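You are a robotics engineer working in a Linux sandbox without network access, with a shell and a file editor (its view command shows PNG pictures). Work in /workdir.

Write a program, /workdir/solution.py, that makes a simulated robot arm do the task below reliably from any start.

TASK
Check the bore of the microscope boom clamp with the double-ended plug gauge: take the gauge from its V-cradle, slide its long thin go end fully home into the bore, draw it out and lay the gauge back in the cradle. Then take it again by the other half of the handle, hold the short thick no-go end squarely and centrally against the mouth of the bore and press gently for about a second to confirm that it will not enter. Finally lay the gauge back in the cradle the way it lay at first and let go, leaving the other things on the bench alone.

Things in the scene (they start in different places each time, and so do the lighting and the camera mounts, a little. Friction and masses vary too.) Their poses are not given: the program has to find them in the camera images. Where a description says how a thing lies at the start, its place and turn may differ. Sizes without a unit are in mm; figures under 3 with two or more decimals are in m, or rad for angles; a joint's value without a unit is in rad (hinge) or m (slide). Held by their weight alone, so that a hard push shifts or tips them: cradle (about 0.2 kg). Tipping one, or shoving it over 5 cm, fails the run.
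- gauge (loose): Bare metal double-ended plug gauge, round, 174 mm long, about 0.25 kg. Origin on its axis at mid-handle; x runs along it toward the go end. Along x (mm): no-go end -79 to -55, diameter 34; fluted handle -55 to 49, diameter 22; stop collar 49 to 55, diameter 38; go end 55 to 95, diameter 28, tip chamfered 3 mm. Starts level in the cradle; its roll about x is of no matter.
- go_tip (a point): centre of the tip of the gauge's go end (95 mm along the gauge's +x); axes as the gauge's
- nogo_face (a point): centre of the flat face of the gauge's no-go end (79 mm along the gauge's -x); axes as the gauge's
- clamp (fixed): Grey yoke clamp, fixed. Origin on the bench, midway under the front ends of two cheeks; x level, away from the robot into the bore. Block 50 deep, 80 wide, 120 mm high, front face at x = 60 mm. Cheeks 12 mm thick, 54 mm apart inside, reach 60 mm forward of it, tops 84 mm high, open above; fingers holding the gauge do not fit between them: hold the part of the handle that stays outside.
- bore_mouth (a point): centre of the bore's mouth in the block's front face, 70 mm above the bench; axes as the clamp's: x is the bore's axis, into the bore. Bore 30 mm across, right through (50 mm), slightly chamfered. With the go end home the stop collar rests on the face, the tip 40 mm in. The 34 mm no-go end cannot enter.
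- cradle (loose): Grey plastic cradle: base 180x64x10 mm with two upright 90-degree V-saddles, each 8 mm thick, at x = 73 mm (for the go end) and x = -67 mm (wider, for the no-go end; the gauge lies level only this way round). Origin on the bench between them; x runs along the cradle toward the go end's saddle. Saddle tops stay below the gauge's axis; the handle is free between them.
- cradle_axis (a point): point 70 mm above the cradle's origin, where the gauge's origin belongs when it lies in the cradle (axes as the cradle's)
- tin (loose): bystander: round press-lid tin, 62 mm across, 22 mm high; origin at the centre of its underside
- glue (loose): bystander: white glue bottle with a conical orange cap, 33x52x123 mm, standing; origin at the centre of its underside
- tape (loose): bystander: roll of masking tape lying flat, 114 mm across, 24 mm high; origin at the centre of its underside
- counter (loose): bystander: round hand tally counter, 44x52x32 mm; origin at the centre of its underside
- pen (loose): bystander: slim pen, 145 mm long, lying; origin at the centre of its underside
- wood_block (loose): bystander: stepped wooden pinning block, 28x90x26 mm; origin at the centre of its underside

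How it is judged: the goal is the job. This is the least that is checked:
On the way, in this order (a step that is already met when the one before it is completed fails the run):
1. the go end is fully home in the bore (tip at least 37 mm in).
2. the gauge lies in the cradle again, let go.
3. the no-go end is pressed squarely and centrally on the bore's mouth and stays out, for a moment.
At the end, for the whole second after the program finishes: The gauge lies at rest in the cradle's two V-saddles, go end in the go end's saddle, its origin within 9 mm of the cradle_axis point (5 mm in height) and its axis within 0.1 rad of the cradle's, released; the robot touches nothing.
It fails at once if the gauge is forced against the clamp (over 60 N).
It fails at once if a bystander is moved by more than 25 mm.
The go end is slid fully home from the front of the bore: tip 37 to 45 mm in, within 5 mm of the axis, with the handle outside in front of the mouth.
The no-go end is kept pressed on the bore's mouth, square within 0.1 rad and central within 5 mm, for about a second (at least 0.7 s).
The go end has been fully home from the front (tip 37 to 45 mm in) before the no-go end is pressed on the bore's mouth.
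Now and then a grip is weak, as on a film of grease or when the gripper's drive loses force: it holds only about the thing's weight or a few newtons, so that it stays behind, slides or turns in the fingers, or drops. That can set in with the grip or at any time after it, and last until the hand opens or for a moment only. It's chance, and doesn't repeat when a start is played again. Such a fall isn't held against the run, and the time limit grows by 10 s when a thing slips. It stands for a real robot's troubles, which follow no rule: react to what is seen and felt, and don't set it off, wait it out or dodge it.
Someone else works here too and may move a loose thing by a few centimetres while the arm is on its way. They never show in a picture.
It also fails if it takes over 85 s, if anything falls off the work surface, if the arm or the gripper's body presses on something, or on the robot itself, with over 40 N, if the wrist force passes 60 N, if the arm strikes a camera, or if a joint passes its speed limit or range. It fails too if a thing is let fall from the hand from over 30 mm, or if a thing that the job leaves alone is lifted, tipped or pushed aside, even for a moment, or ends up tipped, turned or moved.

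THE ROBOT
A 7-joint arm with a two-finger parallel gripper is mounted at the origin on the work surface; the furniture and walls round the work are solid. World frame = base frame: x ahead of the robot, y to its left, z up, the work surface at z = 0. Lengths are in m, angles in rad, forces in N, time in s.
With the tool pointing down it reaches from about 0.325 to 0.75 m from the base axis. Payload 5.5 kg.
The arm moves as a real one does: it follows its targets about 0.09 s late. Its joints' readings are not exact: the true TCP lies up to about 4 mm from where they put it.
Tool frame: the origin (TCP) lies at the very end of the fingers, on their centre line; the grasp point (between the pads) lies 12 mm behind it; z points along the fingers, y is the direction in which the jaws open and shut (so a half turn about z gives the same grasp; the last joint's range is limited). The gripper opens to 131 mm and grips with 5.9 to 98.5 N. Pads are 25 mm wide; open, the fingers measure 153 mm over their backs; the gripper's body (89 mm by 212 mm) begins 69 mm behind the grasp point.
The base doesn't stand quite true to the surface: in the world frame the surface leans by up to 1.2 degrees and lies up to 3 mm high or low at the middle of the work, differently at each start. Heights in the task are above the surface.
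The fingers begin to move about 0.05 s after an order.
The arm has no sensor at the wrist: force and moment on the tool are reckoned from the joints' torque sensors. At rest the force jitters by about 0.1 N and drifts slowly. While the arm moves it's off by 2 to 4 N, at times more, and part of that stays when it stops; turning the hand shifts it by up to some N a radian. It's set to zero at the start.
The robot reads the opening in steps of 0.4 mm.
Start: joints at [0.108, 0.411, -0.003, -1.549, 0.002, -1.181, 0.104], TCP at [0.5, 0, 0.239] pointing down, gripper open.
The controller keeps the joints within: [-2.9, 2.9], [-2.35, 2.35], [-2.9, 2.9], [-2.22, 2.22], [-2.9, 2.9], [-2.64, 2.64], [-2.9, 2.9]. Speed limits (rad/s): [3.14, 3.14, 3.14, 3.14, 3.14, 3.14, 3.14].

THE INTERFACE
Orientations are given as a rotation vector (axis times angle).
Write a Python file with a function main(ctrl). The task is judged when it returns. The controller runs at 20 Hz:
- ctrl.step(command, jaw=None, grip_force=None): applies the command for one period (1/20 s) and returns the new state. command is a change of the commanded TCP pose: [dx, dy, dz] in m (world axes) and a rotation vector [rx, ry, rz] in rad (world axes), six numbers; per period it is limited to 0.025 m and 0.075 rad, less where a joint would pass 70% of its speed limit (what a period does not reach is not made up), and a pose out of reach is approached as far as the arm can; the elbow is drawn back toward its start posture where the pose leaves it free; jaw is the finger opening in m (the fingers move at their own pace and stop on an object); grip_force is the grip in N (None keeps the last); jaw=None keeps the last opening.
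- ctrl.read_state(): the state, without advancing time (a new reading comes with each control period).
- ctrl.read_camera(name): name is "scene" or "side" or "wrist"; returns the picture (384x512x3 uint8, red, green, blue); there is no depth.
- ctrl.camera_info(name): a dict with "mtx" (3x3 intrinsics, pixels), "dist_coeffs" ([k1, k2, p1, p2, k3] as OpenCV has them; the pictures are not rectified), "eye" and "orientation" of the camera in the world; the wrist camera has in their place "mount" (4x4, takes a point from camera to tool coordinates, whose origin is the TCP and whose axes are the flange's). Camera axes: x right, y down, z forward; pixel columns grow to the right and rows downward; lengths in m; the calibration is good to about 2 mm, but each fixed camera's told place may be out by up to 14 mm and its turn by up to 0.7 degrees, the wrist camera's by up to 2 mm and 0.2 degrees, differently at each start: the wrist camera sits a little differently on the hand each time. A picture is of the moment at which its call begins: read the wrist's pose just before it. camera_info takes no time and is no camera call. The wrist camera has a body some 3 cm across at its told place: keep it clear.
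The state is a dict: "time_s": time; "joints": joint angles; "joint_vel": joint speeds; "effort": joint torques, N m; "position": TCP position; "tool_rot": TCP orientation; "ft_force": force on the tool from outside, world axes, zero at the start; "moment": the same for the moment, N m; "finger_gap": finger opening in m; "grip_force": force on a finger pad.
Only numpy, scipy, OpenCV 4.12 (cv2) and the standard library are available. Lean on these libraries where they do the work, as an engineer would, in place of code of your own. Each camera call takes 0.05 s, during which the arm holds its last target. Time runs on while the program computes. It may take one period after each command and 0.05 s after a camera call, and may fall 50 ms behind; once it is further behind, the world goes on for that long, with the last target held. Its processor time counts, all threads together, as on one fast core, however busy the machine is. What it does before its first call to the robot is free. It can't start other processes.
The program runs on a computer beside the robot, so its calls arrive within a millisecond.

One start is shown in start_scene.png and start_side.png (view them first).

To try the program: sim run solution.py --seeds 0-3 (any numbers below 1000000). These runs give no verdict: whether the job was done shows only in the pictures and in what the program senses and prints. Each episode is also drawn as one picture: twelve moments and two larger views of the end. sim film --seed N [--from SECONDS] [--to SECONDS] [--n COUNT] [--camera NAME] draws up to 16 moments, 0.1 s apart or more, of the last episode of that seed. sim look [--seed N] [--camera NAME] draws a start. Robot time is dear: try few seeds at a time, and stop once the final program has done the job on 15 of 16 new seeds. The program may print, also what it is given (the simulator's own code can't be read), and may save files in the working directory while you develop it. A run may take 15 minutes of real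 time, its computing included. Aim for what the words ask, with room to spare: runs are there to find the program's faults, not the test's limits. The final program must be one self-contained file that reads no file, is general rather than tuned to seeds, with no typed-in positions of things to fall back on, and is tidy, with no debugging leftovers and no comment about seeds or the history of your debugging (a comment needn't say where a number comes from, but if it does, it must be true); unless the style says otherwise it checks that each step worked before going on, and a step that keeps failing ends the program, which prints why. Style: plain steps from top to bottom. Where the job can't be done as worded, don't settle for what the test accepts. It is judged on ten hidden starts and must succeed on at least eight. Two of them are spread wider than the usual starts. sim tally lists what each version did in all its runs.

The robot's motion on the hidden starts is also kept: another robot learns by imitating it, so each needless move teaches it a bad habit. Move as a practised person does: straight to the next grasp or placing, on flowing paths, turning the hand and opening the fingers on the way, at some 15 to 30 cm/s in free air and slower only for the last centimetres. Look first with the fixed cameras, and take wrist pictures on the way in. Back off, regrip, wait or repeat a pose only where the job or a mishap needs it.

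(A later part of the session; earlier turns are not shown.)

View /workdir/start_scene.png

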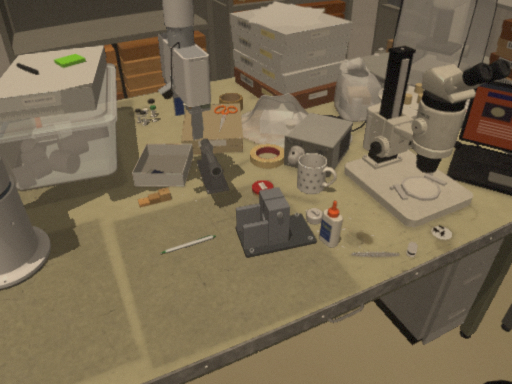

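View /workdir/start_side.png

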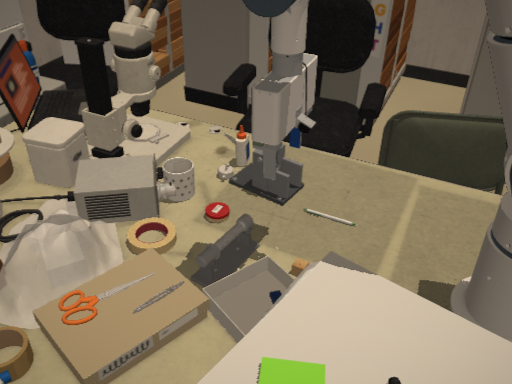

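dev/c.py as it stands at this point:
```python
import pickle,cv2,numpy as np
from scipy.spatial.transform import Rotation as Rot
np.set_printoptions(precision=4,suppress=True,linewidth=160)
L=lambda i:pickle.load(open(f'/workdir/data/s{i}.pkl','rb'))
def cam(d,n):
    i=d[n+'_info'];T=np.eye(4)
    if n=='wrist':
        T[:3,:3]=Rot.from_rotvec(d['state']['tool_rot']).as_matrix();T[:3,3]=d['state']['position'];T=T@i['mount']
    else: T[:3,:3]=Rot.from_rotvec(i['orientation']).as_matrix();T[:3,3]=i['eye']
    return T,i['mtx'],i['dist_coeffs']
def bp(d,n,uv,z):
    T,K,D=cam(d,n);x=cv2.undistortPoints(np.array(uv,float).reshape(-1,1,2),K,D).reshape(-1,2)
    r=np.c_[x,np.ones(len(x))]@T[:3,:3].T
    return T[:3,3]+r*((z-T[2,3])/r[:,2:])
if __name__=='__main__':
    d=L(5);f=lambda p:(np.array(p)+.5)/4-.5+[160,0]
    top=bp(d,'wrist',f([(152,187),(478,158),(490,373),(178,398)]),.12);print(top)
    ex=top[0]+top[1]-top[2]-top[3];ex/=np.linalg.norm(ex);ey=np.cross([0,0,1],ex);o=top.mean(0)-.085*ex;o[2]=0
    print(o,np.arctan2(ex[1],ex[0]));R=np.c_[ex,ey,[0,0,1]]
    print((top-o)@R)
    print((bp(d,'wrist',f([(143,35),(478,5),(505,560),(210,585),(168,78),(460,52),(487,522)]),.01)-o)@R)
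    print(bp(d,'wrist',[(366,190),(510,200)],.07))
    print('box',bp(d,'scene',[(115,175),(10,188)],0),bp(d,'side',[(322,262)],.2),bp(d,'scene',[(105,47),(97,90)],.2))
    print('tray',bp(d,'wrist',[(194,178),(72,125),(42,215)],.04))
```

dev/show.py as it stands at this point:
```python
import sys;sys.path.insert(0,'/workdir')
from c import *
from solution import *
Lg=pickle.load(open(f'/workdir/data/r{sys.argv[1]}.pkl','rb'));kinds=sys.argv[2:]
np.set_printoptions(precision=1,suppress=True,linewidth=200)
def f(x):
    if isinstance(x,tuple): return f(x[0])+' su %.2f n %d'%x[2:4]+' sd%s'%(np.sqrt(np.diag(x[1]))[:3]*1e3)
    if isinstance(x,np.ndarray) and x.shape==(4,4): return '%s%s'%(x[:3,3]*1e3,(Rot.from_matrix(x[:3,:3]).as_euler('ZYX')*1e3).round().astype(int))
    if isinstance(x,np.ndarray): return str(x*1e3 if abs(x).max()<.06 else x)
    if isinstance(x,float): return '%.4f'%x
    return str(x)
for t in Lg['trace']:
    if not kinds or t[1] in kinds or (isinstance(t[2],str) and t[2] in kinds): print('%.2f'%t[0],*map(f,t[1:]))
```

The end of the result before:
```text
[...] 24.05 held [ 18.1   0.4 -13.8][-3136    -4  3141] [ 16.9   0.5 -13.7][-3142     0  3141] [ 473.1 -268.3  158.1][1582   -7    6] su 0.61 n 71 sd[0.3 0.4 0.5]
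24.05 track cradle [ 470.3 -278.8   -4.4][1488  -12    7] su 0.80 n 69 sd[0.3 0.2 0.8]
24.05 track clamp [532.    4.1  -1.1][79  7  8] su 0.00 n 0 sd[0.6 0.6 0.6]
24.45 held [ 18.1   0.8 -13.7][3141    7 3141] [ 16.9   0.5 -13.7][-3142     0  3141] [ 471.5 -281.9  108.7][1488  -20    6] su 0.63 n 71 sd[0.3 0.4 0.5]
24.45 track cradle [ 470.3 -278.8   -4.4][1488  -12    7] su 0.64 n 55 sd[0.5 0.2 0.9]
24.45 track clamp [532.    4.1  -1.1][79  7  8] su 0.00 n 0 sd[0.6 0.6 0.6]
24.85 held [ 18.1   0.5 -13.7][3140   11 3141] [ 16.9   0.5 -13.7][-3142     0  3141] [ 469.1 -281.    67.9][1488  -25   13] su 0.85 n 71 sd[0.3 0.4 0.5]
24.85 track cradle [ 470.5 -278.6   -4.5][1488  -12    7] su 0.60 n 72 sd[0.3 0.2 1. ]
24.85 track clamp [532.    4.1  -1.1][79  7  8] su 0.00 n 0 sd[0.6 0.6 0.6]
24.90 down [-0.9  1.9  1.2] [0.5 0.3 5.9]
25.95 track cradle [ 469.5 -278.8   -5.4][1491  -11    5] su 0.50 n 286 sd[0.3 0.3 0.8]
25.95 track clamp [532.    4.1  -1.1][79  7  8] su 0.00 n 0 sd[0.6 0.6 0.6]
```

View /workdir/pics/film_26_5.png

```bash
cd /workdir/dev; cat > plot.py <<'E'
import sys;from c import *
Lg=pickle.load(open(f'/workdir/data/r{sys.argv[1]}.pkl','rb'));S=[s[2] for s in Lg['steps']]
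t=np.array([s['time_s'] for s in S]);P=np.array([s['position'] for s in S])
R=Rot.from_rotvec([s['tool_rot'] for s in S])
v=np.r_[0,np.linalg.norm(np.diff(P,axis=0),axis=1)/np.diff(t)];w=np.r_[0,(R[1:]*R[:-1].inv()).magnitude()/np.diff(t)]
F=np.array([s['ft_force'] for s in S]);M=np.array([s['moment'] for s in S])
rows=[('speed .4, turn/4',[v,w/4],0,.4),('z .25',[P[:,2]],0,.25),('F +-15',F.T,-15,15),('grip 100, gap mm',[[s['grip_force'] for s in S],[s['finger_gap']*1e3 for s in S]],0,100)]
W,H=1800,220;im=np.full((H*len(rows),W,3),255,'u1')
for k in range(int(t[-1])+1):
    x=int(k/t[-1]*W);cv2.line(im,(x,0),(x,9999),(225,225,225));cv2.putText(im,str(k),(x,im.shape[0]-3),0,.4,0)
for i,(n,ys,a,b) in enumerate(rows):
    cv2.putText(im,n,(5,i*H+14),0,.5,0);cv2.line(im,(0,i*H),(W,i*H),0)
    for y,c in zip(ys,[(0,0,220),(0,160,0),(220,0,0)]):
        cv2.polylines(im,[np.c_[t/t[-1]*W,(i+1)*H-np.clip((np.array(y)-a)/(b-a),0,1)*H].astype('i4')],0,c,1,cv2.LINE_AA)
cv2.imwrite('/workdir/pics/plot.png',im)
E
python3 plot.py 5
```

View /workdir/pics/plot.png

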